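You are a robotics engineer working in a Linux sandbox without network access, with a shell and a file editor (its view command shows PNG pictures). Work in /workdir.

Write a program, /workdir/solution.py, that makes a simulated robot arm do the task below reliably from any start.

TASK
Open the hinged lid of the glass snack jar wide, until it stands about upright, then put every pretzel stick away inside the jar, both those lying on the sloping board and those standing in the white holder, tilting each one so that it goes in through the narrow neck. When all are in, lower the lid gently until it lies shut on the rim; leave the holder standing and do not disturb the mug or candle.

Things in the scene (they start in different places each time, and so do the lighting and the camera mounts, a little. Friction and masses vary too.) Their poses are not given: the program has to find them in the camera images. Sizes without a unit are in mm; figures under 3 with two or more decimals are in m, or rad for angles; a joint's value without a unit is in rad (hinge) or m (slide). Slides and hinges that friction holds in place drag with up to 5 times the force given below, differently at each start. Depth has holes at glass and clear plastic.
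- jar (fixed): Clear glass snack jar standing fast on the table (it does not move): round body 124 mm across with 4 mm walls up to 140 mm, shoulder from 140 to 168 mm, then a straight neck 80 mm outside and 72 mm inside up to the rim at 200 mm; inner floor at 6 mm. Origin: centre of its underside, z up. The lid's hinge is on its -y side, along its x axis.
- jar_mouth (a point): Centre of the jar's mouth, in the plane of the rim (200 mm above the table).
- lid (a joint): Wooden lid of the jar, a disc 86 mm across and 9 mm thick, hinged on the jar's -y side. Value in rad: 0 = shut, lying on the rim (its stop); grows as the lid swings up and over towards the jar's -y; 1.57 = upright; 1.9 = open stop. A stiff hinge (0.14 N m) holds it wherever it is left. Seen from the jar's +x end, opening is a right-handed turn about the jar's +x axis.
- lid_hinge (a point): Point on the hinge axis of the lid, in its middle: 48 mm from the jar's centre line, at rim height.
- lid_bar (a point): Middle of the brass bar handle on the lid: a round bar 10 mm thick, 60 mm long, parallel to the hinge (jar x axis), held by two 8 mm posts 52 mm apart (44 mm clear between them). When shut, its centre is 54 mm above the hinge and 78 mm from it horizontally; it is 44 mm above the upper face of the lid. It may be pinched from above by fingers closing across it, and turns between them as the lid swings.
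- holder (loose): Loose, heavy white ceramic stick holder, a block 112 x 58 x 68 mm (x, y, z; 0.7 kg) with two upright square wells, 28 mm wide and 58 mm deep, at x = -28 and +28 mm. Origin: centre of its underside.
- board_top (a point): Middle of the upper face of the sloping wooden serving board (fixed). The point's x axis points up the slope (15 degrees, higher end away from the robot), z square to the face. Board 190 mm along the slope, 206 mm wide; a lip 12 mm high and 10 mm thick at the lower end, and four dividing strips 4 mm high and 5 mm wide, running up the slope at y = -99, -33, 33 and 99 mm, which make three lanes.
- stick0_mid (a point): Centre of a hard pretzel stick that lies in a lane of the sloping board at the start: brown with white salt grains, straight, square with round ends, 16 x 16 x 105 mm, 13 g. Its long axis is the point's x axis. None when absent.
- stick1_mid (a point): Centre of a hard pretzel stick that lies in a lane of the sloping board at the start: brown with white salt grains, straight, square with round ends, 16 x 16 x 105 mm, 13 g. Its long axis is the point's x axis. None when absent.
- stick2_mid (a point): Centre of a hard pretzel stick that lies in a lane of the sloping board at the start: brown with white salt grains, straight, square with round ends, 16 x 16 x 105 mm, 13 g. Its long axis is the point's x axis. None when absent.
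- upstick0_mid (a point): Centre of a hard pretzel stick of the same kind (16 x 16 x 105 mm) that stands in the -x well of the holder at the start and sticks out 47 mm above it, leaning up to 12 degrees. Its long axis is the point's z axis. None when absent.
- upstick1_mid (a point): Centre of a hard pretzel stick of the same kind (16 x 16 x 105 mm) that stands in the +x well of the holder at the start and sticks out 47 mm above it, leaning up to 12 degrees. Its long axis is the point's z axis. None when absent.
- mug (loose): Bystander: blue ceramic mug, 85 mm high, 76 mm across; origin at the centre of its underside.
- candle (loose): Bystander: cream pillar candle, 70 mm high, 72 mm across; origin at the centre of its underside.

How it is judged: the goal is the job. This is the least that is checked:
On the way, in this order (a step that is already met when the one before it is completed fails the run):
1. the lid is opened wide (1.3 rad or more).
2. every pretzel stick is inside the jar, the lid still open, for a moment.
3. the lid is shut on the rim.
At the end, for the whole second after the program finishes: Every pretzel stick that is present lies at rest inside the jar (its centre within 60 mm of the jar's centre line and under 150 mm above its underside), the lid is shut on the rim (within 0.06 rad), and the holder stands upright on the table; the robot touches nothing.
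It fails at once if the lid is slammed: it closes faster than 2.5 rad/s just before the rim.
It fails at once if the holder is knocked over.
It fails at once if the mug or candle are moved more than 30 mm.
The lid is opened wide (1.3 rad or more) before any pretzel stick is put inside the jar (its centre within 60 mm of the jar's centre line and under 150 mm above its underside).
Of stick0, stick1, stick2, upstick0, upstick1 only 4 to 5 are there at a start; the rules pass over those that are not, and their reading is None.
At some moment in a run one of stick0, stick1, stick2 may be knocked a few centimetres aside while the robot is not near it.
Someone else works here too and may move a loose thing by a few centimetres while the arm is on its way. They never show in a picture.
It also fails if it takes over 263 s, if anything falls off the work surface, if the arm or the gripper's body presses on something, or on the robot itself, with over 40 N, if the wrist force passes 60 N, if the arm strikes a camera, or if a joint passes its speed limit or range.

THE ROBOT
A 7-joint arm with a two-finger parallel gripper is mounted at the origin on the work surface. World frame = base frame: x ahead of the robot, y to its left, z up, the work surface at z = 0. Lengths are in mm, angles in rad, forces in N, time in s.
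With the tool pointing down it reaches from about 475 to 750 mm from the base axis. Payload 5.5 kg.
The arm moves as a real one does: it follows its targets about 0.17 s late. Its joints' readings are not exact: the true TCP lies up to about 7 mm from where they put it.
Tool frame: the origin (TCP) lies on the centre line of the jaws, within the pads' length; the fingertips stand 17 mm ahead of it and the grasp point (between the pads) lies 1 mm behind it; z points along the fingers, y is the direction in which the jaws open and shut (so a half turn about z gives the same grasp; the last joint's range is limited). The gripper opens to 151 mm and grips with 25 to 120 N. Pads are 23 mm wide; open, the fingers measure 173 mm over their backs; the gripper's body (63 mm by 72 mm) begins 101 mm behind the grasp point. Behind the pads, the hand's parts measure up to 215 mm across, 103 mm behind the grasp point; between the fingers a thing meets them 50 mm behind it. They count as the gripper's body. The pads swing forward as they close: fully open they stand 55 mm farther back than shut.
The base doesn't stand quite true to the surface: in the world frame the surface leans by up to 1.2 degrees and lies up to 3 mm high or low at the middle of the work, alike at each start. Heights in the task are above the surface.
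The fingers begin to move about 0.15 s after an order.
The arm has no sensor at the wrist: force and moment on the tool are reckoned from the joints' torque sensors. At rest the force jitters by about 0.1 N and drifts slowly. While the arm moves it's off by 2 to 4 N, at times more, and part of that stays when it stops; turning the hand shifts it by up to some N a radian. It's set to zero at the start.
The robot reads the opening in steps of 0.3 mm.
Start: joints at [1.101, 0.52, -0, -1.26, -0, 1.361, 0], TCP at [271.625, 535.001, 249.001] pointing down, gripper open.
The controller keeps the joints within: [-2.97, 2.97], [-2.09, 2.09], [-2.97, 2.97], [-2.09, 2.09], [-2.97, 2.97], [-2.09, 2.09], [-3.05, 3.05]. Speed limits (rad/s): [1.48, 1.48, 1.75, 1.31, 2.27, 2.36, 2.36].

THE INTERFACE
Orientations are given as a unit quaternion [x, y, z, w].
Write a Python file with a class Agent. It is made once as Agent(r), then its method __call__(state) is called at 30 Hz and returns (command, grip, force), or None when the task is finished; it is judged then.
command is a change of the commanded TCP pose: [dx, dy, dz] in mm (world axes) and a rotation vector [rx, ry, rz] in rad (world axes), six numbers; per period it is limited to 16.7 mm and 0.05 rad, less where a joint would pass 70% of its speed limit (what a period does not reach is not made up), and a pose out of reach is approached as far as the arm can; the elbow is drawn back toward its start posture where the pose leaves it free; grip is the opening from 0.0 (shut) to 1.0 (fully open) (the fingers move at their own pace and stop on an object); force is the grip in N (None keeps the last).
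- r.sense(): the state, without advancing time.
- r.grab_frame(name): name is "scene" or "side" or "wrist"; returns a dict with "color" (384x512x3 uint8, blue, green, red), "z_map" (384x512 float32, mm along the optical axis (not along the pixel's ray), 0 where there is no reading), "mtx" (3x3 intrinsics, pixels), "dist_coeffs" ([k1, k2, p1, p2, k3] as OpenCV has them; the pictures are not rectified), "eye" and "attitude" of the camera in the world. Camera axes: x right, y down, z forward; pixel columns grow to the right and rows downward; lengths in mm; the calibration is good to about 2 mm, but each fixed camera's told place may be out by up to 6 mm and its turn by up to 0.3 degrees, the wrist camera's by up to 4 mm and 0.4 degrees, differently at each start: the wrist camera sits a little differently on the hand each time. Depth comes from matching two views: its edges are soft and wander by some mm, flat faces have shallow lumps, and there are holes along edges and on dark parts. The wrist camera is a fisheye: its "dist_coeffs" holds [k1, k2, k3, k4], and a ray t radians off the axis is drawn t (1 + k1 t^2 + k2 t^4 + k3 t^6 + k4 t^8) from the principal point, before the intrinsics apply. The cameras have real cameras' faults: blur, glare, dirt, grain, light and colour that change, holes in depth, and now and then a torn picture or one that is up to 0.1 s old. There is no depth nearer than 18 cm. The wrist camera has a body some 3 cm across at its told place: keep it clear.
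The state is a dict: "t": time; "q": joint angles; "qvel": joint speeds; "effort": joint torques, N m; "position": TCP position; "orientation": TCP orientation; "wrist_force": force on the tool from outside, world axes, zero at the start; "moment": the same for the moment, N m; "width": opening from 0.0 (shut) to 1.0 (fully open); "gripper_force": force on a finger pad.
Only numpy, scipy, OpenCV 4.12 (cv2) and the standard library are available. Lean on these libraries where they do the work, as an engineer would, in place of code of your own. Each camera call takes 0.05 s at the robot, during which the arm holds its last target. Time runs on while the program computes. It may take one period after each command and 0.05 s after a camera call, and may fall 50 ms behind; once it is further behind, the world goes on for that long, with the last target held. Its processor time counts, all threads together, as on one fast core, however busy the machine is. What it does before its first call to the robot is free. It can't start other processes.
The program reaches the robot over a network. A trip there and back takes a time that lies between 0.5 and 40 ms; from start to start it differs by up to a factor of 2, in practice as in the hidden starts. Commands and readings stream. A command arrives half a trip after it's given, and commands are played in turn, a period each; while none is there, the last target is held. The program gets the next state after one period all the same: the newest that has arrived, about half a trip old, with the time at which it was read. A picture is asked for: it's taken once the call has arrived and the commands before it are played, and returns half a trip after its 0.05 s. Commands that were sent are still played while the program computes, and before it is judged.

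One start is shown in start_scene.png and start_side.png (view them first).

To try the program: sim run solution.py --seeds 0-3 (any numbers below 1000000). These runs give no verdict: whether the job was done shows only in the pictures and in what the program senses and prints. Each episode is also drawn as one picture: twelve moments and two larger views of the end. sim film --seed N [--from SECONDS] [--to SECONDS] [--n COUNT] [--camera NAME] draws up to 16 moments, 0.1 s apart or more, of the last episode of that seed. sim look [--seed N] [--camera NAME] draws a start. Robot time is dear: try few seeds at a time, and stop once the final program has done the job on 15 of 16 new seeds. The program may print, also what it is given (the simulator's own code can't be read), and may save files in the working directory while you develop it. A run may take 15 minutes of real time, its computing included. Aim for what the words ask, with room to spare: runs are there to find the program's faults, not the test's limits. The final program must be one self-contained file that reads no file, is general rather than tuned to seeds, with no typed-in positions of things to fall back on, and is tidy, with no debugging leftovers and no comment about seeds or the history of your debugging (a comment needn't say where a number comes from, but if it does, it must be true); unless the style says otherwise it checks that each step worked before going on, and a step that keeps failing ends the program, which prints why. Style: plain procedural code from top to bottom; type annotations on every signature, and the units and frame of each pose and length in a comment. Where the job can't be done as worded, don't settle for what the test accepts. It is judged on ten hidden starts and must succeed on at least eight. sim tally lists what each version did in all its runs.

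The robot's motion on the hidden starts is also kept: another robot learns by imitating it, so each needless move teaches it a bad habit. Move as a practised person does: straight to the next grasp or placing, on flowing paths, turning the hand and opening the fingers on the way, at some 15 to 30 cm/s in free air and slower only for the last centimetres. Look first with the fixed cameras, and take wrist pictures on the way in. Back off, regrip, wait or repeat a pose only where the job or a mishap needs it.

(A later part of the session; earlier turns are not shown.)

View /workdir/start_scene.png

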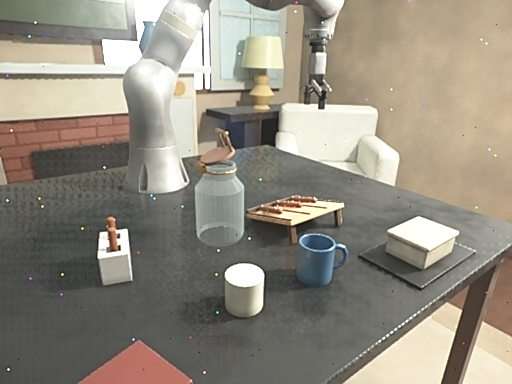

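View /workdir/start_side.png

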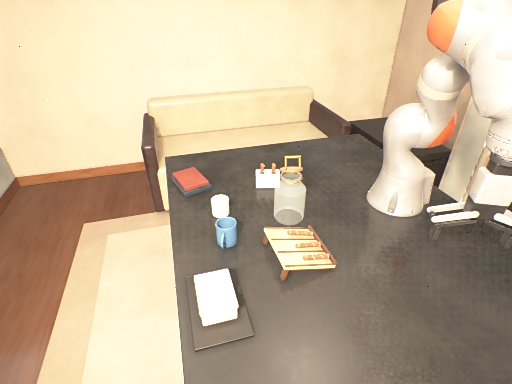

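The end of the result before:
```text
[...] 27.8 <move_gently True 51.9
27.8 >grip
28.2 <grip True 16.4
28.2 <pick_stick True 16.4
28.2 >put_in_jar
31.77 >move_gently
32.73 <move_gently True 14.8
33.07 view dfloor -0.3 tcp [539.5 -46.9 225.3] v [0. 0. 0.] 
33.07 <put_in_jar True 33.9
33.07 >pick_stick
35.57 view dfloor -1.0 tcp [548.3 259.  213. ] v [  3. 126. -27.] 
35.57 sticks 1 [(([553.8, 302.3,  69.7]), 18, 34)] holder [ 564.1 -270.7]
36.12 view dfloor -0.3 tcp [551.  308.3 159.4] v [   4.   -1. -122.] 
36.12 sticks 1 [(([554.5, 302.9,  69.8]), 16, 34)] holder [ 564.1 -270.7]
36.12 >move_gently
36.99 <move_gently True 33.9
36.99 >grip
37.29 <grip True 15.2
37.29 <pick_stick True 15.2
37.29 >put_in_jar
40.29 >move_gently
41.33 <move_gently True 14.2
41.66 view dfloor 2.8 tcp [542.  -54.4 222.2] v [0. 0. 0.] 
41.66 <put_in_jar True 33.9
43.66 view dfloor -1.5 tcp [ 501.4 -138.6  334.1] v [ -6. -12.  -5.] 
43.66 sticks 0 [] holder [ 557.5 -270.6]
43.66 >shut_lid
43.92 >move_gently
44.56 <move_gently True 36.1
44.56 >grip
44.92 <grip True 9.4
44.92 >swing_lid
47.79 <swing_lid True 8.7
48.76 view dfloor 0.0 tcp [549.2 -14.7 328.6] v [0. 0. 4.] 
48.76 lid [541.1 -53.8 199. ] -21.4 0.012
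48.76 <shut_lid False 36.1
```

View /workdir/pics/film_29_0.png

```bash
cd /workdir; cat > tr.py <<'E'
import pickle,sys,numpy as np
from scipy.spatial.transform import Rotation as R
np.set_printoptions(precision=1,suppress=True,linewidth=200)
L=pickle.load(open(f'data/run{sys.argv[1]}.pkl','rb'))
lim=np.array([1.48,1.48,1.75,1.31,2.27,2.36,2.36])
a,b,n=float(sys.argv[2]),float(sys.argv[3]),int(sys.argv[4])
for st,p,q,tb in L['ticks'][::n]:
    if a<=st['t']<=b:
        print(f"{st['t']:.2f}",st['position'],'lead',p-st['position'],f"{np.degrees((R.from_quat(q)*R.from_quat(st['orientation']).inv()).magnitude()):.1f}",'F',st['wrist_force'],f"w{st['width']*151:.1f} g{st['gripper_force']:.0f}",'qv',np.round(st['qvel']/lim*100).astype(int),'q',st['q'])
E
python3 tr.py 0 4.1 7 2; echo; python3 tr.py 0 10.3 17 4; echo;  python3 tr.py 0 44.5 49 2
```

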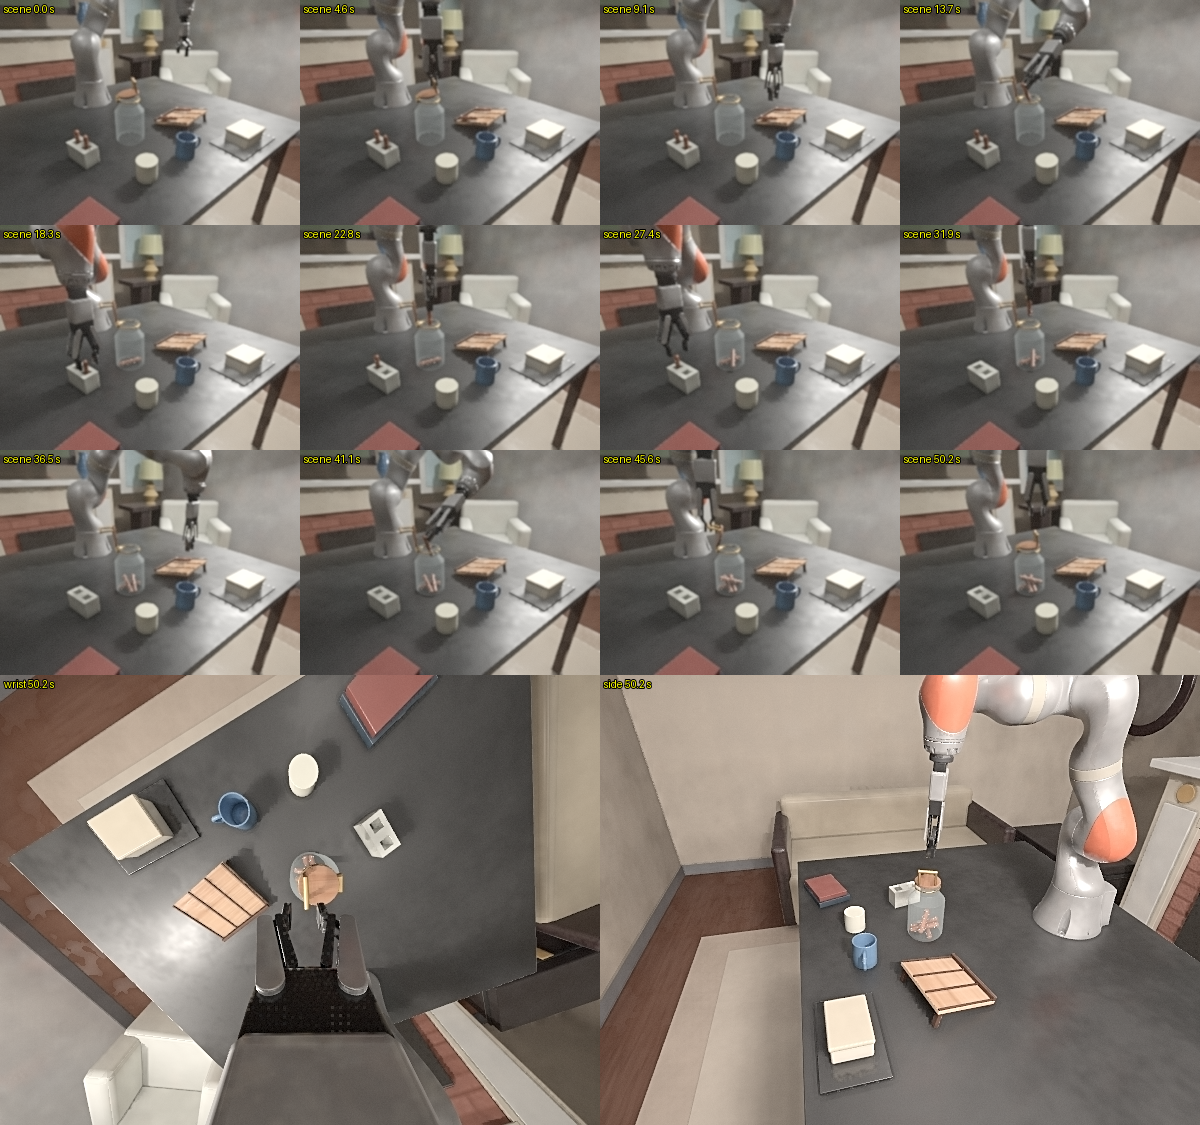

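```text
4.12 [554.  -36.5 271.3] lead [-0.1 -0.  -9.9] 0.3 F [ 4.1 -5.2 -1.3] w36.1 g0 qv [ -4   2   6 -11  -1  -8   3] q [ 0.1  0.4 -0.3 -1.4  0.1  1.4  0.2]
4.18 [553.9 -36.5 267. ] lead [-0.  -0.  -5.8] 0.2 F [ 3.6 -4.4 -1.8] w36.1 g0 qv [-4  1  6 -7 -1 -5  2] q [ 0.1  0.4 -0.3 -1.4  0.1  1.4  0.2]
4.25 [553.9 -36.5 264.3] lead [-0.  -0.  -3.1] 0.1 F [ 5.  -4.9 -0.9] w36.1 g0 qv [-4  1  6 -5 -2 -3  2] q [ 0.1  0.4 -0.3 -1.4  0.1  1.4  0.2]
4.32 [553.8 -36.5 262.7] lead [ 0.  -0.  -1.5] 0.1 F [ 4.5 -4.8 -1.9] w36.1 g0 qv [-4  0  5 -2 -2 -2  2] q [ 0.1  0.4 -0.3 -1.4  0.1  1.4  0.2]
4.38 [553.8 -36.6 262. ] lead [ 0.   0.  -0.7] 0.0 F [ 3.8 -5.5 -2.2] w32.2 g0 qv [-4  0  5 -1 -2 -1  1] q [ 0.1  0.4 -0.3 -1.4  0.1  1.4  0.2]
4.45 [553.8 -36.6 261.6] lead [ 0.   0.  -0.3] 0.0 F [ 4.  -5.2 -2.1] w21.6 g0 qv [-4  0  5 -1 -2 -1  1] q [ 0.1  0.4 -0.3 -1.4  0.1  1.4  0.2]
4.52 [553.9 -36.6 261.4] lead [ 0.   0.  -0.2] 0.0 F [ 3.9 -5.4 -1.8] w11.0 g0 qv [-4  0  5  0 -2  0  1] q [ 0.1  0.4 -0.2 -1.4  0.1  1.4  0.2]
4.58 [554.  -36.3 261.5] lead [-0.3 -0.7  0.3] 0.0 F [ 3.9 -2.7  3.2] w8.4 g26 qv [-4  0  5  0 -2  0  1] q [ 0.1  0.4 -0.2 -1.4  0.1  1.4  0.2]
4.65 [554.  -36.4 261.5] lead [-0.7 -1.8  1.5] 0.0 F [ 4.1 -2.   2.5] w8.4 g26 qv [-4  0  5  0 -2  0  1] q [ 0.1  0.4 -0.2 -1.4  0.1  1.4  0.2]
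4.72 [553.9 -36.4 261.6] lead [-1.2 -3.4  3.2] 0.0 F [ 5.7  0.6 -4.2] w8.4 g25 qv [-4 -1  5  0 -1  0  1] q [ 0.1  0.4 -0.2 -1.4  0.1  1.4  0.2]
4.78 [553.7 -36.9 262.1] lead [-1.9 -5.3  4.9] 0.0 F [ 5.8  0.9 -4.5] w8.4 g25 qv [-5 -1  4  1 -2  1  0] q [ 0.1  0.4 -0.2 -1.4  0.1  1.4  0.2]
4.85 [553.3 -37.9 263.3] lead [-2.6 -7.3  6.5] 0.1 F [ 6.   1.5 -4.3] w8.4 g25 qv [-6 -2  4  1 -2  2  0] q [ 0.1  0.4 -0.2 -1.4  0.1  1.4  0.2]
4.92 [552.7 -39.5 264.9] lead [-3.4 -9.5  8. ] 0.1 F [ 6.3  4.  -3.8] w8.4 g25 qv [-6 -3  4  2 -2  2 -1] q [ 0.1  0.4 -0.2 -1.4  0.1  1.4  0.2]
4.98 [551.8 -41.6 267.1] lead [ -4.2 -11.8   9.1] 0.1 F [ 5.6  5.3 -2.1] w8.4 g25 qv [-7 -3  3  2 -1  3 -2] q [ 0.1  0.4 -0.2 -1.4  0.1  1.4  0.2]
5.05 [550.7 -44.5 269.8] lead [ -4.9 -13.6   9.5] 0.1 F [4.9 7.  1.3] w8.4 g25 qv [-8 -4  3  2 -1  3 -3] q [ 0.1  0.4 -0.2 -1.4  0.1  1.4  0.2]
5.12 [549.4 -47.9 272.9] lead [ -5.4 -14.8   9.3] 0.1 F [4.3 9.  4.5] w8.4 g26 qv [-9 -4  3  2 -1  4 -4] q [ 0.   0.4 -0.2 -1.4  0.1  1.4  0.2]
5.18 [547.9 -51.8 276. ] lead [ -5.8 -15.7   8.7] 0.1 F [2.  9.4 8.7] w8.4 g26 qv [-10  -5   3   2  -1   4  -4] q [ 0.   0.4 -0.2 -1.4  0.1  1.4  0.2]
5.25 [546.2 -56.1 279. ] lead [ -6.1 -16.4   7.9] 0.1 F [ 2.5 10.9 11.5] w8.4 g26 qv [-10  -5   2   2  -1   4  -4] q [ 0.   0.4 -0.2 -1.4  0.1  1.4  0.2]
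5.32 [544.4 -60.6 281.9] lead [ -6.3 -16.9   7. ] 0.1 F [ 3.2 13.  12.6] w8.4 g26 qv [-10  -5   2   1  -1   3  -5] q [ 0.   0.4 -0.2 -1.4  0.1  1.4  0.2]
5.38 [542.5 -65.3 284.6] lead [ -6.5 -17.3   6. ] 0.1 F [ 2.  14.1 17.1] w8.4 g27 qv [-11  -4   2   0  -1   3  -5] q [ 0.   0.4 -0.2 -1.4  0.1  1.4  0.2]
5.45 [540.5 -70.4 286.8] lead [ -6.6 -17.4   5.1] 0.1 F [ 1.5  8.2 10.9] w8.4 g26 qv [-11  -4   2  -1  -1   2  -5] q [-0.   0.4 -0.2 -1.4  0.1  1.4  0.2]
5.52 [538.4 -75.6 288.7] lead [ -6.6 -17.4   4.1] 0.1 F [ 1.7  7.3 11.5] w8.4 g26 qv [-11  -4   2  -1  -1   2  -5] q [-0.   0.4 -0.2 -1.4  0.1  1.4  0.2]
5.58 [536.3 -80.7 290.4] lead [ -6.7 -17.6   3. ] 0.1 F [ 0.7  7.5 12.1] w8.4 g26 qv [-11  -4   2  -1  -1   2  -6] q [-0.   0.4 -0.2 -1.4  0.1  1.4  0.2]
5.65 [534.1 -86.  291.6] lead [ -6.7 -17.5   2. ] 0.1 F [0.5 5.4 5.7] w8.4 g25 qv [-11  -3   1  -2  -1   1  -6] q [-0.   0.4 -0.2 -1.4  0.1  1.4  0.2]
5.72 [532.  -91.3 292.6] lead [ -6.7 -17.5   0.8] 0.1 F [1.9 4.4 8.2] w8.4 g25 qv [-11  -3   1  -3  -1   1  -6] q [-0.   0.4 -0.2 -1.4  0.1  1.4  0.1]
5.78 [529.8 -96.6 293.2] lead [ -6.6 -17.5  -0.3] 0.1 F [0.4 4.6 6.8] w8.4 g24 qv [-11  -3   1  -3  -1   0  -6] q [-0.1  0.4 -0.2 -1.4  0.1  1.4  0.1]
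5.85 [ 527.7 -101.9  293.4] lead [ -6.6 -17.3  -1.3] 0.1 F [1.3 4.8 5.6] w8.4 g24 qv [-11  -3   1  -4  -1  -1  -6] q [-0.1  0.4 -0.2 -1.4  0.1  1.4  0.1]
5.92 [ 525.5 -107.2  293.2] lead [ -6.5 -17.1  -2.4] 0.1 F [1.4 2.1 5.7] w8.4 g24 qv [-11  -2   1  -5  -1  -1  -6] q [-0.1  0.4 -0.2 -1.4  0.1  1.4  0.1]
5.98 [ 523.3 -112.4  292.8] lead [ -6.4 -16.9  -3.5] 0.1 F [0.6 3.4 6.2] w8.4 g24 qv [-11  -2   1  -5  -1  -2  -6] q [-0.1  0.4 -0.2 -1.4  0.1  1.4  0.1]
6.05 [ 521.2 -117.6  291.9] lead [ -6.4 -16.6  -4.5] 0.1 F [-0.   3.4  5.2] w8.4 g24 qv [-11  -2   1  -6  -1  -2  -6] q [-0.1  0.4 -0.2 -1.4  0.1  1.4  0.1]
6.12 [ 519.1 -122.7  290.8] lead [ -6.2 -16.2  -5.6] 0.1 F [0.3 3.5 3.7] w8.4 g24 qv [-11  -2   1  -6  -1  -2  -6] q [-0.1  0.4 -0.2 -1.4  0.1  1.4  0.1]
6.18 [ 517.  -127.7  289.2] lead [ -6.  -15.6  -6.5] 0.1 F [0.8 2.8 4.6] w8.4 g24 qv [-11  -1   1  -7  -1  -3  -6] q [-0.1  0.4 -0.2 -1.4  0.1  1.4  0.1]
6.25 [ 514.9 -132.6  287.4] lead [ -5.4 -14.4  -6.9] 0.1 F [0.1 2.  4.1] w8.4 g24 qv [-11  -1   1  -7  -1  -3  -6] q [-0.1  0.4 -0.2 -1.4  0.1  1.4  0.1]
6.32 [ 513.  -137.3  285.4] lead [ -4.7 -12.5  -6.7] 0.1 F [-0.1  2.6  4.6] w8.4 g24 qv [-10  -1   1  -7  -1  -4  -5] q [-0.1  0.4 -0.2 -1.4  0.1  1.4  0.1]
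6.38 [ 511.2 -141.5  283.2] lead [ -3.8 -10.3  -6.1] 0.1 F [0.7 1.7 4.9] w8.4 g24 qv [-9  0  2 -7 -1 -4 -5] q [-0.2  0.4 -0.2 -1.4  0.1  1.4  0.1]
6.45 [ 509.7 -145.1  281.1] lead [-2.9 -8.1 -5.1] 0.1 F [0.2 1.6 4.7] w8.4 g24 qv [-8  0  2 -6 -1 -3 -4] q [-0.2  0.4 -0.2 -1.4  0.1  1.4  0.1]
6.52 [ 508.5 -148.   279.3] lead [-2.  -5.8 -3.8] 0.1 F [0.4 0.9 4.6] w8.4 g24 qv [-7  0  2 -5 -1 -3 -3] q [-0.2  0.4 -0.2 -1.4  0.1  1.4  0. ]
6.58 [ 507.5 -150.2  277.8] lead [-1.1 -3.6 -2.3] 0.1 F [0.5 1.2 4.5] w8.4 g24 qv [-6  0  2 -4 -1 -2 -2] q [-0.2  0.4 -0.2 -1.4  0.1  1.4  0. ]
6.65 [ 506.9 -151.7  276.8] lead [-0.4 -2.1 -1.3] 0.1 F [0.7 1.  4.2] w8.4 g24 qv [-4  0  3 -2 -1 -1 -1] q [-0.2  0.4 -0.2 -1.4  0.1  1.4  0. ]
6.72 [ 506.5 -152.5  276.2] lead [-0.1 -1.3 -0.7] 0.1 F [0.9 1.8 3.9] w8.4 g24 qv [-4  0  3 -1 -1 -1  0] q [-0.2  0.4 -0.2 -1.4  0.1  1.4  0. ]
6.78 [ 506.6 -153.3  275.8] lead [-0.1 -0.5  0.6] 0.0 F [ 2.6 -4.4 -0.8] w17.1 g0 qv [-3  0  3 -1 -1 -1  0] q [-0.2  0.4 -0.1 -1.4  0.1  1.4  0. ]
6.85 [ 506.5 -153.6  275.7] lead [ 0.  -0.2  5.5] 0.0 F [ 2.9 -4.1 -1.1] w28.1 g0 qv [-3  0  3  0 -1  0  0] q [-0.2  0.4 -0.1 -1.4  0.1  1.4  0. ]
6.92 [ 506.4 -153.7  276.1] lead [ 0.3 -0.2 13.6] 0.0 F [ 2.6 -4.  -1.7] w35.8 g0 qv [-3 -1  3  3 -1  2  1] q [-0.2  0.4 -0.1 -1.4  0.1  1.4  0. ]
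6.98 [ 506.4 -153.8  278.4] lead [ 0.5 -0.2 23.5] 0.0 F [ 2.2 -4.2 -2.8] w34.2 g0 qv [-3 -2  3  8 -1  5  1] q [-0.2  0.4 -0.1 -1.4  0.1  1.4  0. ]

10.38 [582.1 169.9  69. ] lead [ 0.1 -0.   5.2] 0.0 F [ 0.4 -3.1 11. ] w14.2 g25 qv [ 1  0 -1  0  1  0  0] q [ 0.2  0.7  0.1 -1.4 -0.   1.   0.1]
10.52 [582.1 169.9  71.4] lead [ 0.6 -0.1 23.6] 0.0 F [ 2.8 -1.6 -2.3] w13.9 g25 qv [ 1 -4 -1  3  1  4 -1] q [ 0.2  0.7  0.1 -1.4 -0.   1.   0.1]
10.65 [582.3 169.8  84.7] lead [ 0.6 -1.4 37.4] 0.6 F [ 3.7 -2.8 -2. ] w13.9 g25 qv [  0 -12  -1   9   1  12  -1] q [ 0.2  0.7  0.1 -1.4 -0.   1.   0.1]
10.78 [583.  169.  107.7] lead [-0.9 -8.2 36. ] 3.5 F [ 3.1 -1.6 -0.1] w13.9 g25 qv [  3 -17  -3   6   0  12   4] q [ 0.2  0.7  0.1 -1.4 -0.   1.1  0.1]
10.92 [582.8 164.3 130.7] lead [ -2.6 -17.4  28.8] 7.5 F [ 4.3 -1.3 -1.5] w13.9 g25 qv [  9 -23  -9 -10  -4   2  16] q [ 0.3  0.6  0.  -1.4 -0.   1.1  0.1]
11.05 [581.5 154.  149.5] lead [ -3.6 -23.2  23.7] 10.1 F [ 4.  -2.6 -0.4] w13.9 g25 qv [ 18 -28 -16 -27 -10  -8  31] q [ 0.3  0.6  0.  -1.4 -0.1  1.1  0.2]
11.18 [579.3 139.5 164.6] lead [ -3.8 -24.8  22.3] 10.9 F [ 3.3 -3.2 -1.8] w13.9 g25 qv [ 24 -27 -19 -31 -15 -10  40] q [ 0.3  0.5 -0.  -1.5 -0.1  1.1  0.3]
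11.32 [576.9 123.7 178.6] lead [ -3.7 -25.2  22. ] 11.0 F [ 3.6 -4.2 -1. ] w13.9 g25 qv [ 27 -24 -20 -27 -18  -7  44] q [ 0.4  0.5 -0.1 -1.5 -0.1  1.   0.4]
11.45 [574.5 107.6 192.3] lead [ -3.6 -25.2  21.9] 11.1 F [ 3.8 -4.2 -0.7] w13.9 g25 qv [ 28 -19 -19 -23 -21  -4  47] q [ 0.4  0.4 -0.1 -1.6 -0.2  1.   0.6]
11.58 [572.1  91.5 205.9] lead [ -3.4 -25.3  22. ] 11.1 F [ 4.1 -4.  -0. ] w13.9 g25 qv [ 28 -15 -18 -17 -23   0  48] q [ 0.5  0.4 -0.2 -1.6 -0.3  1.   0.7]
11.72 [569.7  75.4 219.5] lead [ -3.4 -25.3  22.1] 11.1 F [ 5.3 -5.1  0.6] w13.9 g25 qv [ 27 -11 -16 -13 -24   4  49] q [ 0.5  0.4 -0.2 -1.6 -0.3  1.   0.9]
11.85 [567.3  59.3 233.1] lead [ -3.3 -25.3  22.1] 11.2 F [ 3.6 -6.2  0.1] w13.9 g25 qv [ 25  -6 -14  -8 -23   7  48] q [ 0.6  0.4 -0.2 -1.7 -0.4  1.   1. ]
11.98 [565.   43.2 246.7] lead [ -3.3 -25.3  22.2] 11.2 F [ 2.9 -7.   0.8] w13.9 g25 qv [ 22  -2 -13  -3 -21  10  46] q [ 0.6  0.3 -0.3 -1.7 -0.5  1.1  1.2]
12.12 [562.8  27.1 260.3] lead [ -3.4 -25.3  22.3] 11.2 F [ 3.6 -5.9  1.9] w13.9 g25 qv [ 19   2 -11   1 -18  13  43] q [ 0.7  0.3 -0.3 -1.7 -0.5  1.1  1.3]
12.25 [560.6  10.9 274. ] lead [ -3.5 -25.3  22.3] 11.2 F [ 1.4 -5.2  2.5] w13.9 g25 qv [ 15   5 -10   5 -16  14  40] q [ 0.7  0.4 -0.3 -1.7 -0.6  1.2  1.4]
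12.38 [558.4  -5.3 287.7] lead [ -3.6 -25.3  22.3] 11.2 F [ 0.8 -7.8  2.8] w13.9 g25 qv [ 12   8 -10   9 -13  16  37] q [ 0.7  0.4 -0.4 -1.7 -0.6  1.2  1.6]
12.52 [556.1 -21.5 301.4] lead [ -3.5 -24.   21.2] 10.6 F [ 2.6 -6.9  1.8] w13.9 g25 qv [  8  11 -10  12 -10  16  33] q [ 0.8  0.4 -0.4 -1.6 -0.7  1.3  1.7]
12.65 [554.  -36.9 314.7] lead [ -3.  -19.5  16.4] 8.7 F [ 2.  -7.2  2.8] w13.9 g25 qv [ 4 12 -9 14 -7 15 27] q [ 0.8  0.4 -0.4 -1.6 -0.7  1.3  1.8]
12.78 [552.2 -49.7 325.2] lead [ -2.5 -14.8   2.2] 6.6 F [ 2.7 -6.5  4.2] w13.9 g25 qv [ 1 12 -7 11 -4 10 21] q [ 0.8  0.4 -0.4 -1.6 -0.7  1.3  1.8]
12.92 [550.7 -59.5 327.8] lead [ -1.8  -8.7 -15.3] 3.9 F [ 0.6 -9.3  4.8] w13.9 g25 qv [-1 14 -4  3 -2  3 19] q [ 0.8  0.5 -0.4 -1.6 -0.7  1.4  1.9]
13.05 [549.5 -65.4 319.3] lead [ -0.7  -0.9 -23.5] 0.5 F [ 2.  -8.6  4.5] w13.9 g25 qv [-2 13  0 -7 -1 -4 14] q [ 0.8  0.5 -0.4 -1.6 -0.7  1.4  2. ]
13.18 [549.1 -66.5 304.7] lead [ -0.4   0.6 -20.9] 0.2 F [ 0.3 -7.8  3.9] w13.9 g25 qv [ -2   8   3 -10   0  -7   7] q [ 0.8  0.5 -0.4 -1.6 -0.7  1.3  2. ]
13.32 [548.8 -66.1 291.3] lead [ -0.4   0.7 -19.4] 0.2 F [-0.9 -9.3  4. ] w13.9 g25 qv [-2  7  3 -8  0 -6  6] q [ 0.8  0.5 -0.4 -1.6 -0.7  1.3  2. ]
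13.45 [548.7 -65.7 278.9] lead [ -0.4   0.6 -19.1] 0.2 F [-1.6 -6.8  4.1] w13.9 g25 qv [-2  7  3 -7  0 -6  6] q [ 0.8  0.5 -0.4 -1.6 -0.7  1.3  2. ]
13.58 [548.5 -65.3 266.9] lead [ -0.4   0.6 -19. ] 0.2 F [ 0.9 -8.5  3.8] w13.9 g25 qv [-2  7  3 -7  0 -6  6] q [ 0.8  0.5 -0.4 -1.6 -0.7  1.3  2.1]
13.72 [548.4 -64.8 254.9] lead [ -0.4   0.6 -19. ] 0.2 F [ 1.3 -8.5  2.9] w13.9 g25 qv [-2  8  2 -6  0 -6  5] q [ 0.8  0.6 -0.4 -1.7 -0.7  1.3  2.1]
13.85 [548.2 -64.4 242.9] lead [ -0.3   0.6 -18. ] 0.2 F [ 0.5 -7.5  4.9] w13.9 g25 qv [-2  8  2 -6  0 -6  5] q [ 0.8  0.6 -0.4 -1.7 -0.7  1.2  2.1]
13.98 [548.  -64.  231.5] lead [-0.2  0.3 -9.2] 0.1 F [-0.8 -6.9  4. ] w13.9 g25 qv [-1  7  2 -4  0 -5  4] q [ 0.7  0.6 -0.4 -1.7 -0.7  1.2  2.1]
14.12 [547.8 -63.9 224.9] lead [-0.   0.1 -2.7] 0.0 F [ 0.  -7.4  3.4] w13.9 g25 qv [-1  2  1 -2  0 -2  2] q [ 0.7  0.6 -0.4 -1.7 -0.7  1.2  2.1]
14.25 [547.8 -63.8 222.8] lead [ 0.   0.1 -0.7] 0.0 F [-0.2 -7.2  4.2] w17.7 g0 qv [-1  0  1  0  0  0  1] q [ 0.7  0.6 -0.4 -1.7 -0.7  1.2  2.1]
14.38 [547.8 -63.8 222.3] lead [0.  0.  0.8] 0.0 F [-0.3 -7.6  4. ] w33.9 g0 qv [-1  0  1  0  0  0  0] q [ 0.7  0.6 -0.4 -1.7 -0.7  1.2  2.1]
14.58 [547.8 -63.8 222.7] lead [ 0.3 -0.1 13.6] 0.0 F [-0.1 -7.7  2.5] w33.9 g0 qv [ 0 -2  1  1  0  1 -1] q [ 0.7  0.6 -0.4 -1.7 -0.7  1.2  2.1]
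14.72 [547.9 -63.8 230.1] lead [ 0.7 -0.2 34.5] 0.0 F [-0.2 -7.2  1.1] w48.4 g0 qv [  0 -10   0   6   0   7  -6] q [ 0.7  0.6 -0.4 -1.7 -0.7  1.2  2.1]
14.85 [548.5 -63.9 250.3] lead [ 0.7 -0.4 46.5] 0.0 F [ 0.8 -8.3  1.4] w51.9 g0 qv [  0 -19   0  13  -1  14 -13] q [ 0.7  0.6 -0.4 -1.7 -0.7  1.3  2.1]
14.98 [549.3 -64.  279.3] lead [ 0.4 -1.5 40.4] 0.5 F [-0.4 -7.4  3.2] w51.9 g0 qv [  0 -19   0  17  -1  15 -14] q [ 0.7  0.5 -0.4 -1.6 -0.7  1.3  2. ]
15.12 [549.9 -64.6 305.4] lead [ 1.4 -7.  29.2] 3.3 F [-0.3 -6.9  4.5] w51.9 g0 qv [ -3 -18   1  11  -1   9 -16] q [ 0.7  0.5 -0.4 -1.6 -0.7  1.3  2. ]
15.25 [551.  -68.3 324.6] lead [  2.9 -14.5  16.5] 7.0 F [ 1.5 -6.9  4. ] w51.9 g0 qv [ -9 -24   3  -2  -1  -2 -25] q [ 0.7  0.4 -0.4 -1.6 -0.7  1.4  1.9]
15.38 [552.8 -76.8 335.6] lead [  4.3 -21.    4.8] 10.4 F [-0.2 -7.7  3. ] w51.9 g0 qv [-19 -30   5 -15   1 -14 -38] q [ 0.7  0.4 -0.4 -1.6 -0.7  1.3  1.8]
15.52 [555.6 -89.8 338.9] lead [  4.9 -23.2   0.3] 11.8 F [ 0.2 -8.1  3.3] w51.9 g0 qv [-29 -31   5 -18   7 -21 -51] q [ 0.6  0.3 -0.4 -1.6 -0.7  1.3  1.7]
15.65 [ 558.5 -104.6  338.6] lead [  5.2 -23.8  -0.6] 12.1 F [ 3.4 -6.9  1.7] w51.9 g0 qv [-36 -27   4 -11  15 -21 -61] q [ 0.6  0.3 -0.3 -1.7 -0.7  1.2  1.5]
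15.78 [ 561.4 -119.4  337.4] lead [  5.6 -24.2  -0.6] 12.2 F [ 1.8 -6.5  1.3] w51.9 g0 qv [-38 -18   1  -2  23 -18 -67] q [ 0.5  0.2 -0.3 -1.7 -0.6  1.1  1.3]
15.92 [ 564.2 -133.5  336.3] lead [  6.1 -25.4  -0.7] 12.8 F [ 2.5 -5.   1.6] w51.9 g0 qv [-38  -9  -1   8  28 -12 -69] q [ 0.4  0.2 -0.3 -1.7 -0.6  1.1  1.1]
16.05 [ 566.9 -146.7  335.3] lead [  6.7 -27.4  -0.9] 13.8 F [ 2.2 -6.4  2. ] w51.9 g0 qv [-39  -1   0  16  32  -5 -69] q [ 0.4  0.2 -0.3 -1.7 -0.5  1.1  0.9]
16.18 [ 569.5 -159.6  334.4] lead [  7.  -27.7  -1. ] 14.0 F [ 4.  -6.5  1. ] w51.9 g0 qv [-41   6   0  24  34   1 -69] q [ 0.3  0.2 -0.3 -1.6 -0.4  1.1  0.7]
16.32 [ 572.3 -172.4  333.4] lead [  6.8 -27.6 -10.3] 13.8 F [ 1.7 -5.5  2.6] w51.9 g0 qv [-44  13   5  29  32   7 -65] q [ 0.2  0.2 -0.3 -1.6 -0.3  1.1  0.4]
16.45 [ 575.2 -184.9  328. ] lead [  6.5 -28.7 -25. ] 14.0 F [ 4.9 -4.8  2. ] w51.9 g0 qv [-46  21   9  27  29   7 -61] q [ 0.1  0.2 -0.3 -1.5 -0.2  1.1  0.2]
16.58 [ 578.  -198.1  313.4] lead [  6.3 -29.2 -30.6] 14.1 F [ 3.3 -4.4  1. ] w51.9 g0 qv [-46  28  12  27  25   8 -57] q [ 0.   0.3 -0.3 -1.5 -0.1  1.1  0.1]
16.72 [ 580.9 -211.6  294.6] lead [  6.1 -29.3 -32.1] 14.1 F [ 2.8 -3.4 -1. ] w51.9 g0 qv [-44  33  14  32  20  11 -52] q [-0.1  0.4 -0.3 -1.4 -0.   1.2 -0.1]
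16.85 [ 583.7 -225.3  274.8] lead [  5.5 -27.4 -31. ] 13.3 F [ 3.2 -3.3  1.5] w51.9 g0 qv [-39  37  14  39  14  15 -46] q [-0.2  0.4 -0.2 -1.4  0.   1.2 -0.3]

44.56 [ 505.2 -144.5  276.1] lead [ 1.1 -9.2 -6.5] 5.5 F [ 3.3 -5.5 -1. ] w36.1 g0 qv [-4  1  6 -8 -1 -6  1] q [-0.   0.3 -0.3 -1.5  0.   1.3  0.1]
44.62 [ 505.2 -144.5  273.3] lead [ 1.1 -9.3 -3.7] 5.6 F [ 3.  -6.5 -0.1] w36.1 g0 qv [-5  0  5 -5 -1 -4  1] q [-0.   0.3 -0.3 -1.5  0.   1.3  0.1]
44.69 [ 505.1 -144.5  271.7] lead [ 1.2 -9.3 -2.1] 5.6 F [ 2.6 -5.2 -0.4] w36.1 g0 qv [-4  0  5 -3 -1 -2  1] q [-0.   0.3 -0.3 -1.5  0.   1.3  0.1]
44.76 [ 505.1 -144.5  270.9] lead [ 1.2 -9.3 -1.3] 5.6 F [ 2.6 -5.7 -0.7] w32.2 g0 qv [-4  0  5 -1 -1 -1  1] q [-0.   0.3 -0.3 -1.5  0.   1.3  0.1]
44.83 [ 505.  -144.7  270.5] lead [ 1.4 -9.1 -0.9] 5.6 F [ -9.6 -27.1  22.2] w21.9 g13 qv [-6 -1  3  1 -3  1  1] q [-0.   0.3 -0.3 -1.5  0.   1.3  0.1]
44.89 [ 504.6 -146.1  270.8] lead [ 1.7 -7.7 -1.3] 5.7 F [ -5.2 -23.   15.3] w11.3 g9 qv [-4  0  5  0 -1 -1  1] q [-0.1  0.3 -0.3 -1.5  0.   1.3  0.2]
44.96 [ 504.7 -146.1  271. ] lead [ 1.9 -7.1 -0.9] 5.7 F [ -7.2 -22.7  22.7] w9.4 g26 qv [-4  0  5  0 -1  0  1] q [-0.1  0.3 -0.2 -1.5  0.   1.3  0.2]
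45.02 [ 504.7 -146.   271. ] lead [ 2.4 -6.   0.1] 5.7 F [ -7.2 -23.3  22.2] w9.4 g26 qv [-4  0  5  0 -1  0  1] q [-0.1  0.3 -0.2 -1.5  0.   1.3  0.2]
45.09 [ 504.7 -145.8  271.1] lead [ 3.2 -4.3  1.5] 5.7 F [ -7.6 -24.5  19.9] w9.4 g25 qv [-3  0  5  1 -1  1  2] q [-0.1  0.3 -0.2 -1.5  0.   1.3  0.2]
45.16 [ 505.  -145.2  271.6] lead [ 4.  -2.4  2.9] 5.7 F [ -7.  -24.4  19. ] w9.4 g25 qv [-2  0  5  2 -1  1  2] q [-0.1  0.3 -0.2 -1.5  0.   1.3  0.2]
45.23 [ 505.5 -143.9  272.6] lead [ 4.8 -0.4  4.3] 5.7 F [ -5.5 -23.9  17.5] w9.4 g25 qv [-1  0  5  3 -1  2  3] q [-0.1  0.3 -0.2 -1.5  0.   1.3  0.2]
45.29 [ 506.3 -142.   273.9] lead [5.7 1.8 5.4] 5.7 F [ -5.4 -21.4  15. ] w9.4 g24 qv [ 0  0  5  5 -1  3  4] q [-0.1  0.3 -0.2 -1.5  0.   1.3  0.2]
45.36 [ 507.5 -139.3  275.7] lead [6.6 3.9 6.2] 5.7 F [ -4.6 -20.6  13.8] w9.4 g24 qv [ 1  0  5  6 -1  3  5] q [-0.1  0.3 -0.2 -1.5  0.   1.3  0.2]
45.42 [ 508.9 -136.   277.8] lead [7.2 5.4 6.4] 5.7 F [ -3.3 -19.3  11.2] w9.4 g24 qv [ 2  0  6  7 -1  4  6] q [-0.1  0.3 -0.2 -1.5  0.   1.3  0.2]
45.49 [ 510.6 -131.9  280. ] lead [7.6 6.4 6. ] 5.7 F [ -2.  -17.8   9. ] w9.0 g24 qv [ 3  0  6  8 -1  4  6] q [-0.1  0.3 -0.2 -1.5  0.   1.3  0.2]
45.56 [ 512.5 -127.4  282.3] lead [7.8 7.  5.3] 5.7 F [ -0.4 -15.8   7. ] w9.0 g24 qv [ 4  1  6  8 -1  4  7] q [-0.1  0.3 -0.2 -1.5  0.   1.3  0.2]
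45.62 [ 514.5 -122.5  284.3] lead [7.9 7.3 4.4] 5.6 F [  1.  -14.7   2.9] w9.0 g25 qv [ 4  1  6  8 -1  4  7] q [-0.1  0.3 -0.2 -1.5  0.   1.3  0.2]
45.69 [ 516.6 -117.5  286. ] lead [7.7 6.8 3.2] 5.6 F [  2.3 -12.6   0.7] w9.0 g25 qv [ 5  2  6  7 -1  3  7] q [-0.1  0.3 -0.2 -1.5  0.   1.3  0.2]
45.76 [ 518.8 -112.4  287.4] lead [7.1 5.2 2. ] 5.6 F [  2.8 -11.7  -2.2] w9.0 g25 qv [ 5  2  6  7 -1  3  7] q [-0.   0.3 -0.2 -1.5  0.   1.4  0.2]
45.83 [ 520.8 -107.6  288.5] lead [6.1 2.9 0.9] 5.6 F [  3.9 -11.5  -4.6] w9.0 g25 qv [ 4  2  5  6 -1  2  7] q [-0.   0.3 -0.2 -1.4  0.   1.4  0.2]
45.89 [ 522.6 -103.3  289.1] lead [5.2 0.4 0.1] 5.6 F [  4.6 -11.3  -5.8] w9.0 g25 qv [ 3  2  5  5 -1  1  6] q [-0.   0.3 -0.2 -1.4  0.   1.4  0.3]
45.96 [524.  -99.8 289.4] lead [ 4.4 -1.6 -0.6] 5.6 F [  5.3 -11.5  -6.5] w9.0 g25 qv [ 2  2  4  3 -1  1  5] q [-0.   0.3 -0.2 -1.4  0.   1.4  0.3]
46.02 [525.2 -97.1 289.5] lead [ 4.1 -2.4 -0.9] 5.6 F [  3.6 -11.4  -4.4] w9.0 g25 qv [ 1  1  4  2 -1  1  4] q [-0.   0.3 -0.2 -1.4  0.   1.4  0.3]
46.09 [526.1 -95.  289.5] lead [ 4.4 -1.9 -1.2] 5.6 F [  3.2 -12.3   0.4] w9.0 g26 qv [ 1  1  4  2 -1  0  3] q [-0.   0.3 -0.1 -1.4  0.   1.4  0.3]
46.16 [527.  -93.  289.4] lead [ 5.  -0.4 -1.4] 5.6 F [  2.  -12.5   2.9] w9.0 g26 qv [ 1  1  4  2 -1  0  3] q [-0.   0.3 -0.1 -1.4  0.   1.4  0.3]
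46.23 [527.9 -90.7 289.2] lead [ 5.7  1.6 -1.8] 5.6 F [  0.9 -12.4   5.7] w9.0 g26 qv [ 2  2  4  2 -1  0  4] q [-0.   0.3 -0.1 -1.4 -0.   1.4  0.3]
46.29 [529.1 -87.9 289. ] lead [ 6.6  3.7 -2.3] 5.6 F [  0.9 -11.8   6.1] w9.0 g26 qv [ 3  2  4  3 -1  0  5] q [-0.   0.3 -0.1 -1.4 -0.   1.4  0.3]
46.36 [530.6 -84.4 288.6] lead [ 7.2  5.4 -3.1] 5.6 F [  0.5 -11.4   6.4] w9.0 g26 qv [ 4  3  4  3 -1  0  5] q [-0.   0.3 -0.1 -1.4 -0.   1.4  0.3]
46.42 [532.3 -80.3 288.1] lead [ 7.4  6.3 -4. ] 5.6 F [ -0.2 -11.3   3.6] w9.0 g26 qv [ 5  3  4  3 -1  0  6] q [-0.   0.3 -0.1 -1.4 -0.   1.4  0.3]
46.49 [534.2 -75.7 287.2] lead [ 7.2  5.9 -4.7] 5.6 F [  1.4 -11.7   1.5] w9.0 g25 qv [ 5  4  4  3 -1  0  7] q [-0.   0.3 -0.1 -1.4 -0.   1.4  0.3]
46.56 [536.2 -71.  286. ] lead [ 6.8  4.7 -5.1] 5.6 F [  3.3 -13.5  -0.5] w9.0 g25 qv [ 5  4  4  3 -1 -1  6] q [-0.   0.3 -0.1 -1.4 -0.   1.4  0.3]
46.62 [538.  -66.5 284.6] lead [ 6.2  3.2 -5.2] 5.6 F [  4.1 -14.3  -2.2] w8.7 g25 qv [ 5  4  4  2 -1 -1  6] q [-0.   0.4 -0.1 -1.4 -0.   1.4  0.3]
46.69 [539.7 -62.4 283.1] lead [ 5.6  1.5 -5.1] 5.6 F [  3.9 -15.1  -4.7] w8.7 g25 qv [ 4  4  3  1 -1 -1  5] q [-0.   0.4 -0.1 -1.4 -0.   1.4  0.4]
46.76 [541.1 -58.9 281.5] lead [ 5.  -0.2 -4.8] 5.6 F [  3.8 -15.5  -5.8] w8.7 g25 qv [ 3  3  3  1 -1 -1  5] q [-0.   0.4 -0.1 -1.4 -0.   1.4  0.4]
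46.83 [542.4 -55.9 280. ] lead [ 4.6 -1.4 -4.6] 5.6 F [  4.4 -15.7  -5.8] w8.7 g25 qv [ 3  3  3  1 -1 -1  4] q [ 0.   0.4 -0.1 -1.4 -0.   1.4  0.4]
46.89 [543.4 -53.4 278.6] lead [ 4.4 -2.  -4.6] 5.6 F [  3.5 -15.8  -5.1] w8.7 g25 qv [ 2  3  3  0 -1 -1  3] q [ 0.   0.4 -0.1 -1.4 -0.   1.4  0.4]
46.96 [544.3 -51.2 277.2] lead [ 4.4 -1.9 -4.9] 5.6 F [  2.3 -15.3  -4.5] w8.7 g25 qv [ 2  2  2  0 -1 -1  3] q [ 0.   0.4 -0.1 -1.4 -0.   1.4  0.4]
47.02 [545.2 -49.2 275.9] lead [ 4.5 -1.8 -5.3] 5.6 F [  2.2 -14.4  -4.2] w8.7 g25 qv [ 2  3  2  0 -1 -1  3] q [ 0.   0.4 -0.1 -1.4 -0.   1.3  0.4]
47.09 [546.  -47.1 274.4] lead [ 4.6 -1.5 -5.8] 5.6 F [  1.4 -13.2  -3.2] w8.7 g25 qv [ 2  3  2  0 -1 -2  3] q [ 0.   0.4 -0.1 -1.4 -0.   1.3  0.4]
47.16 [546.9 -44.9 272.8] lead [ 4.8 -1.1 -6.5] 5.6 F [  1.5 -13.4  -1.8] w8.7 g25 qv [ 2  3  2  0 -1 -2  3] q [ 0.   0.4 -0.1 -1.4 -0.   1.3  0.4]
47.23 [547.9 -42.7 271. ] lead [ 4.9 -0.7 -7.1] 5.6 F [  0.  -13.8  -2.6] w8.7 g25 qv [ 2  3  2 -1 -1 -2  3] q [ 0.   0.4 -0.1 -1.4 -0.   1.3  0.4]
47.29 [548.8 -40.3 269. ] lead [ 5.1 -0.3 -7.9] 5.6 F [ -0.6 -14.3  -2. ] w8.7 g25 qv [ 3  3  2 -1 -1 -2  3] q [ 0.   0.4 -0.1 -1.4 -0.   1.3  0.4]
47.36 [549.8 -37.8 266.8] lead [ 5.2  0.  -8.7] 5.6 F [ -0.7 -15.4  -1.9] w8.7 g25 qv [ 3  4  2 -1 -1 -3  4] q [ 0.   0.4 -0.1 -1.4 -0.   1.3  0.4]
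47.42 [550.9 -35.3 264.3] lead [ 5.  -0.4 -8.8] 5.6 F [ -0.4 -16.1  -3.3] w8.7 g25 qv [ 3  4  2 -2 -1 -3  4] q [ 0.   0.4 -0.1 -1.4 -0.   1.3  0.4]
47.49 [551.9 -32.7 261.6] lead [ 4.6 -1.4 -8.2] 5.6 F [ -0.1 -18.7  -4.7] w8.7 g25 qv [ 3  4  2 -2 -1 -3  4] q [ 0.   0.4 -0.1 -1.4 -0.   1.3  0.4]
47.56 [552.8 -30.3 258.9] lead [ 4.1 -2.9 -6.9] 5.6 F [ -0.2 -18.5  -5.9] w8.7 g25 qv [ 3  4  2 -2 -1 -3  3] q [ 0.   0.4 -0.1 -1.4 -0.   1.3  0.4]
47.62 [553.6 -28.3 256.4] lead [ 3.5 -4.6 -5.2] 5.6 F [ -0.5 -19.9  -5.9] w8.7 g25 qv [ 2  3  2 -2  0 -3  3] q [ 0.   0.4 -0.1 -1.4 -0.   1.3  0.4]
47.69 [554.2 -26.9 254.4] lead [ 3.1 -5.9 -3.7] 5.6 F [ -1.5 -20.4  -4.4] w8.7 g25 qv [ 1  2  1 -1  0 -2  2] q [ 0.   0.4 -0.1 -1.4 -0.   1.3  0.4]
47.76 [554.6 -25.9 253. ] lead [-0.  0. -0.] 5.6 F [ -3.6 -22.1   2.2] w8.7 g26 qv [ 0  1  1 -1 -1 -1  1] q [ 0.   0.4 -0.1 -1.4 -0.   1.3  0.4]
47.83 [554.8 -25.6 252.5] lead [-0.2 -0.3  0.4] 5.7 F [ -7.9 -28.3  21.3] w8.7 g29 qv [ 1  0  1 -1 -1  0  2] q [ 0.   0.4 -0.1 -1.4 -0.   1.3  0.4]
47.89 [554.5 -24.6 252.9] lead [ 0.1 -1.3  0.1] 5.8 F [  0.1 -51.2  10.3] w8.7 g29 qv [ 3 -2  0 -2 -2 -1  4] q [ 0.   0.4 -0.1 -1.4 -0.   1.3  0.4]
47.96 [554.3 -23.9 253.2] lead [ 0.3 -1.9 -0.2] 5.9 F [  6.6 -65.4  -1.3] w8.7 g30 qv [ 2 -1  0 -2 -1 -1  2] q [ 0.   0.4 -0.1 -1.4 -0.   1.3  0.4]
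48.02 [554.6 -21.6 253.2] lead [ 0.1 -4.2  0.7] 5.9 F [ 11.6 -26.6  -5.7] w17.7 g8 qv [ 2 -1  3 -1  2  1  2] q [ 0.   0.4 -0.1 -1.4 -0.   1.3  0.4]
48.09 [553.8 -18.1 253.3] lead [ 0.9 -7.9  5.3] 5.7 F [ 3.  -5.3 -1.1] w28.4 g0 qv [ 1 -1  2  0  1  1  1] q [ 0.   0.4 -0.1 -1.4 -0.   1.3  0.5]
48.16 [553.5 -17.  254. ] lead [ 1.4 -9.  13.2] 5.6 F [ 2.3 -6.8 -1.7] w35.8 g0 qv [ 0 -1  1  2  0  2  0] q [ 0.   0.4 -0.1 -1.4 -0.   1.3  0.5]
48.23 [553.4 -16.7 256.3] lead [ 1.7 -9.3 23.1] 5.6 F [ 2.2 -6.8 -2.3] w36.1 g0 qv [ 0 -2  1  7  0  5  0] q [ 0.   0.4 -0.1 -1.4 -0.   1.3  0.5]
48.29 [553.5 -16.7 261.4] lead [ 1.9 -9.5 32.9] 5.6 F [ 3.3 -6.1 -2.3] w36.1 g0 qv [-1 -3  1 14  0 10  0] q [ 0.   0.4 -0.1 -1.4 -0.   1.3  0.5]
48.36 [553.7 -16.7 269.7] lead [ 1.9 -9.6 37.3] 5.6 F [ 2.8 -5.5 -2.1] w36.1 g0 qv [-1 -5  1 22  0 15  0] q [ 0.   0.4 -0.1 -1.4 -0.   1.3  0.5]
48.42 [554.  -16.8 280.8] lead [ 1.8 -9.6 36.5] 5.6 F [ 4.2 -5.4 -1.9] w36.1 g0 qv [-1 -5  1 27  0 18 -1] q [ 0.   0.4 -0.  -1.4 -0.   1.4  0.5]
48.49 [554.4 -16.9 293. ] lead [ 1.5 -9.6 32.3] 5.6 F [ 4.3 -5.7  0.2] w36.1 g0 qv [-1 -4  1 28  0 18 -1] q [ 0.   0.4 -0.  -1.4 -0.   1.4  0.4]
48.56 [554.7 -17.  304.4] lead [ 1.3 -9.5 25.8] 5.6 F [ 3.1 -6.6  0.3] w36.1 g0 qv [-1 -3  1 26  0 16 -1] q [ 0.   0.4 -0.  -1.3 -0.   1.4  0.4]
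48.62 [554.9 -17.  314.3] lead [ 1.1 -9.4 17.7] 5.6 F [ 3.6 -5.4 -0.5] w36.1 g0 qv [-1 -2  1 22  0 14  0] q [ 0.   0.4 -0.  -1.3 -0.   1.4  0.4]
48.69 [555.  -17.1 322. ] lead [ 1.1 -9.4 10.6] 5.6 F [ 4.7 -4.   1.4] w36.1 g0 qv [-1 -1  1 16  0 10  0] q [ 0.   0.4 -0.  -1.3 -0.   1.5  0.4]
48.76 [555.  -17.1 327.1] lead [ 1.  -9.3  5.6] 5.6 F [ 5.2 -4.6  0.7] w36.1 g0 qv [-1 -1  1 10  0  6  0] q [ 0.   0.4 -0.  -1.3 -0.   1.5  0.4]
```

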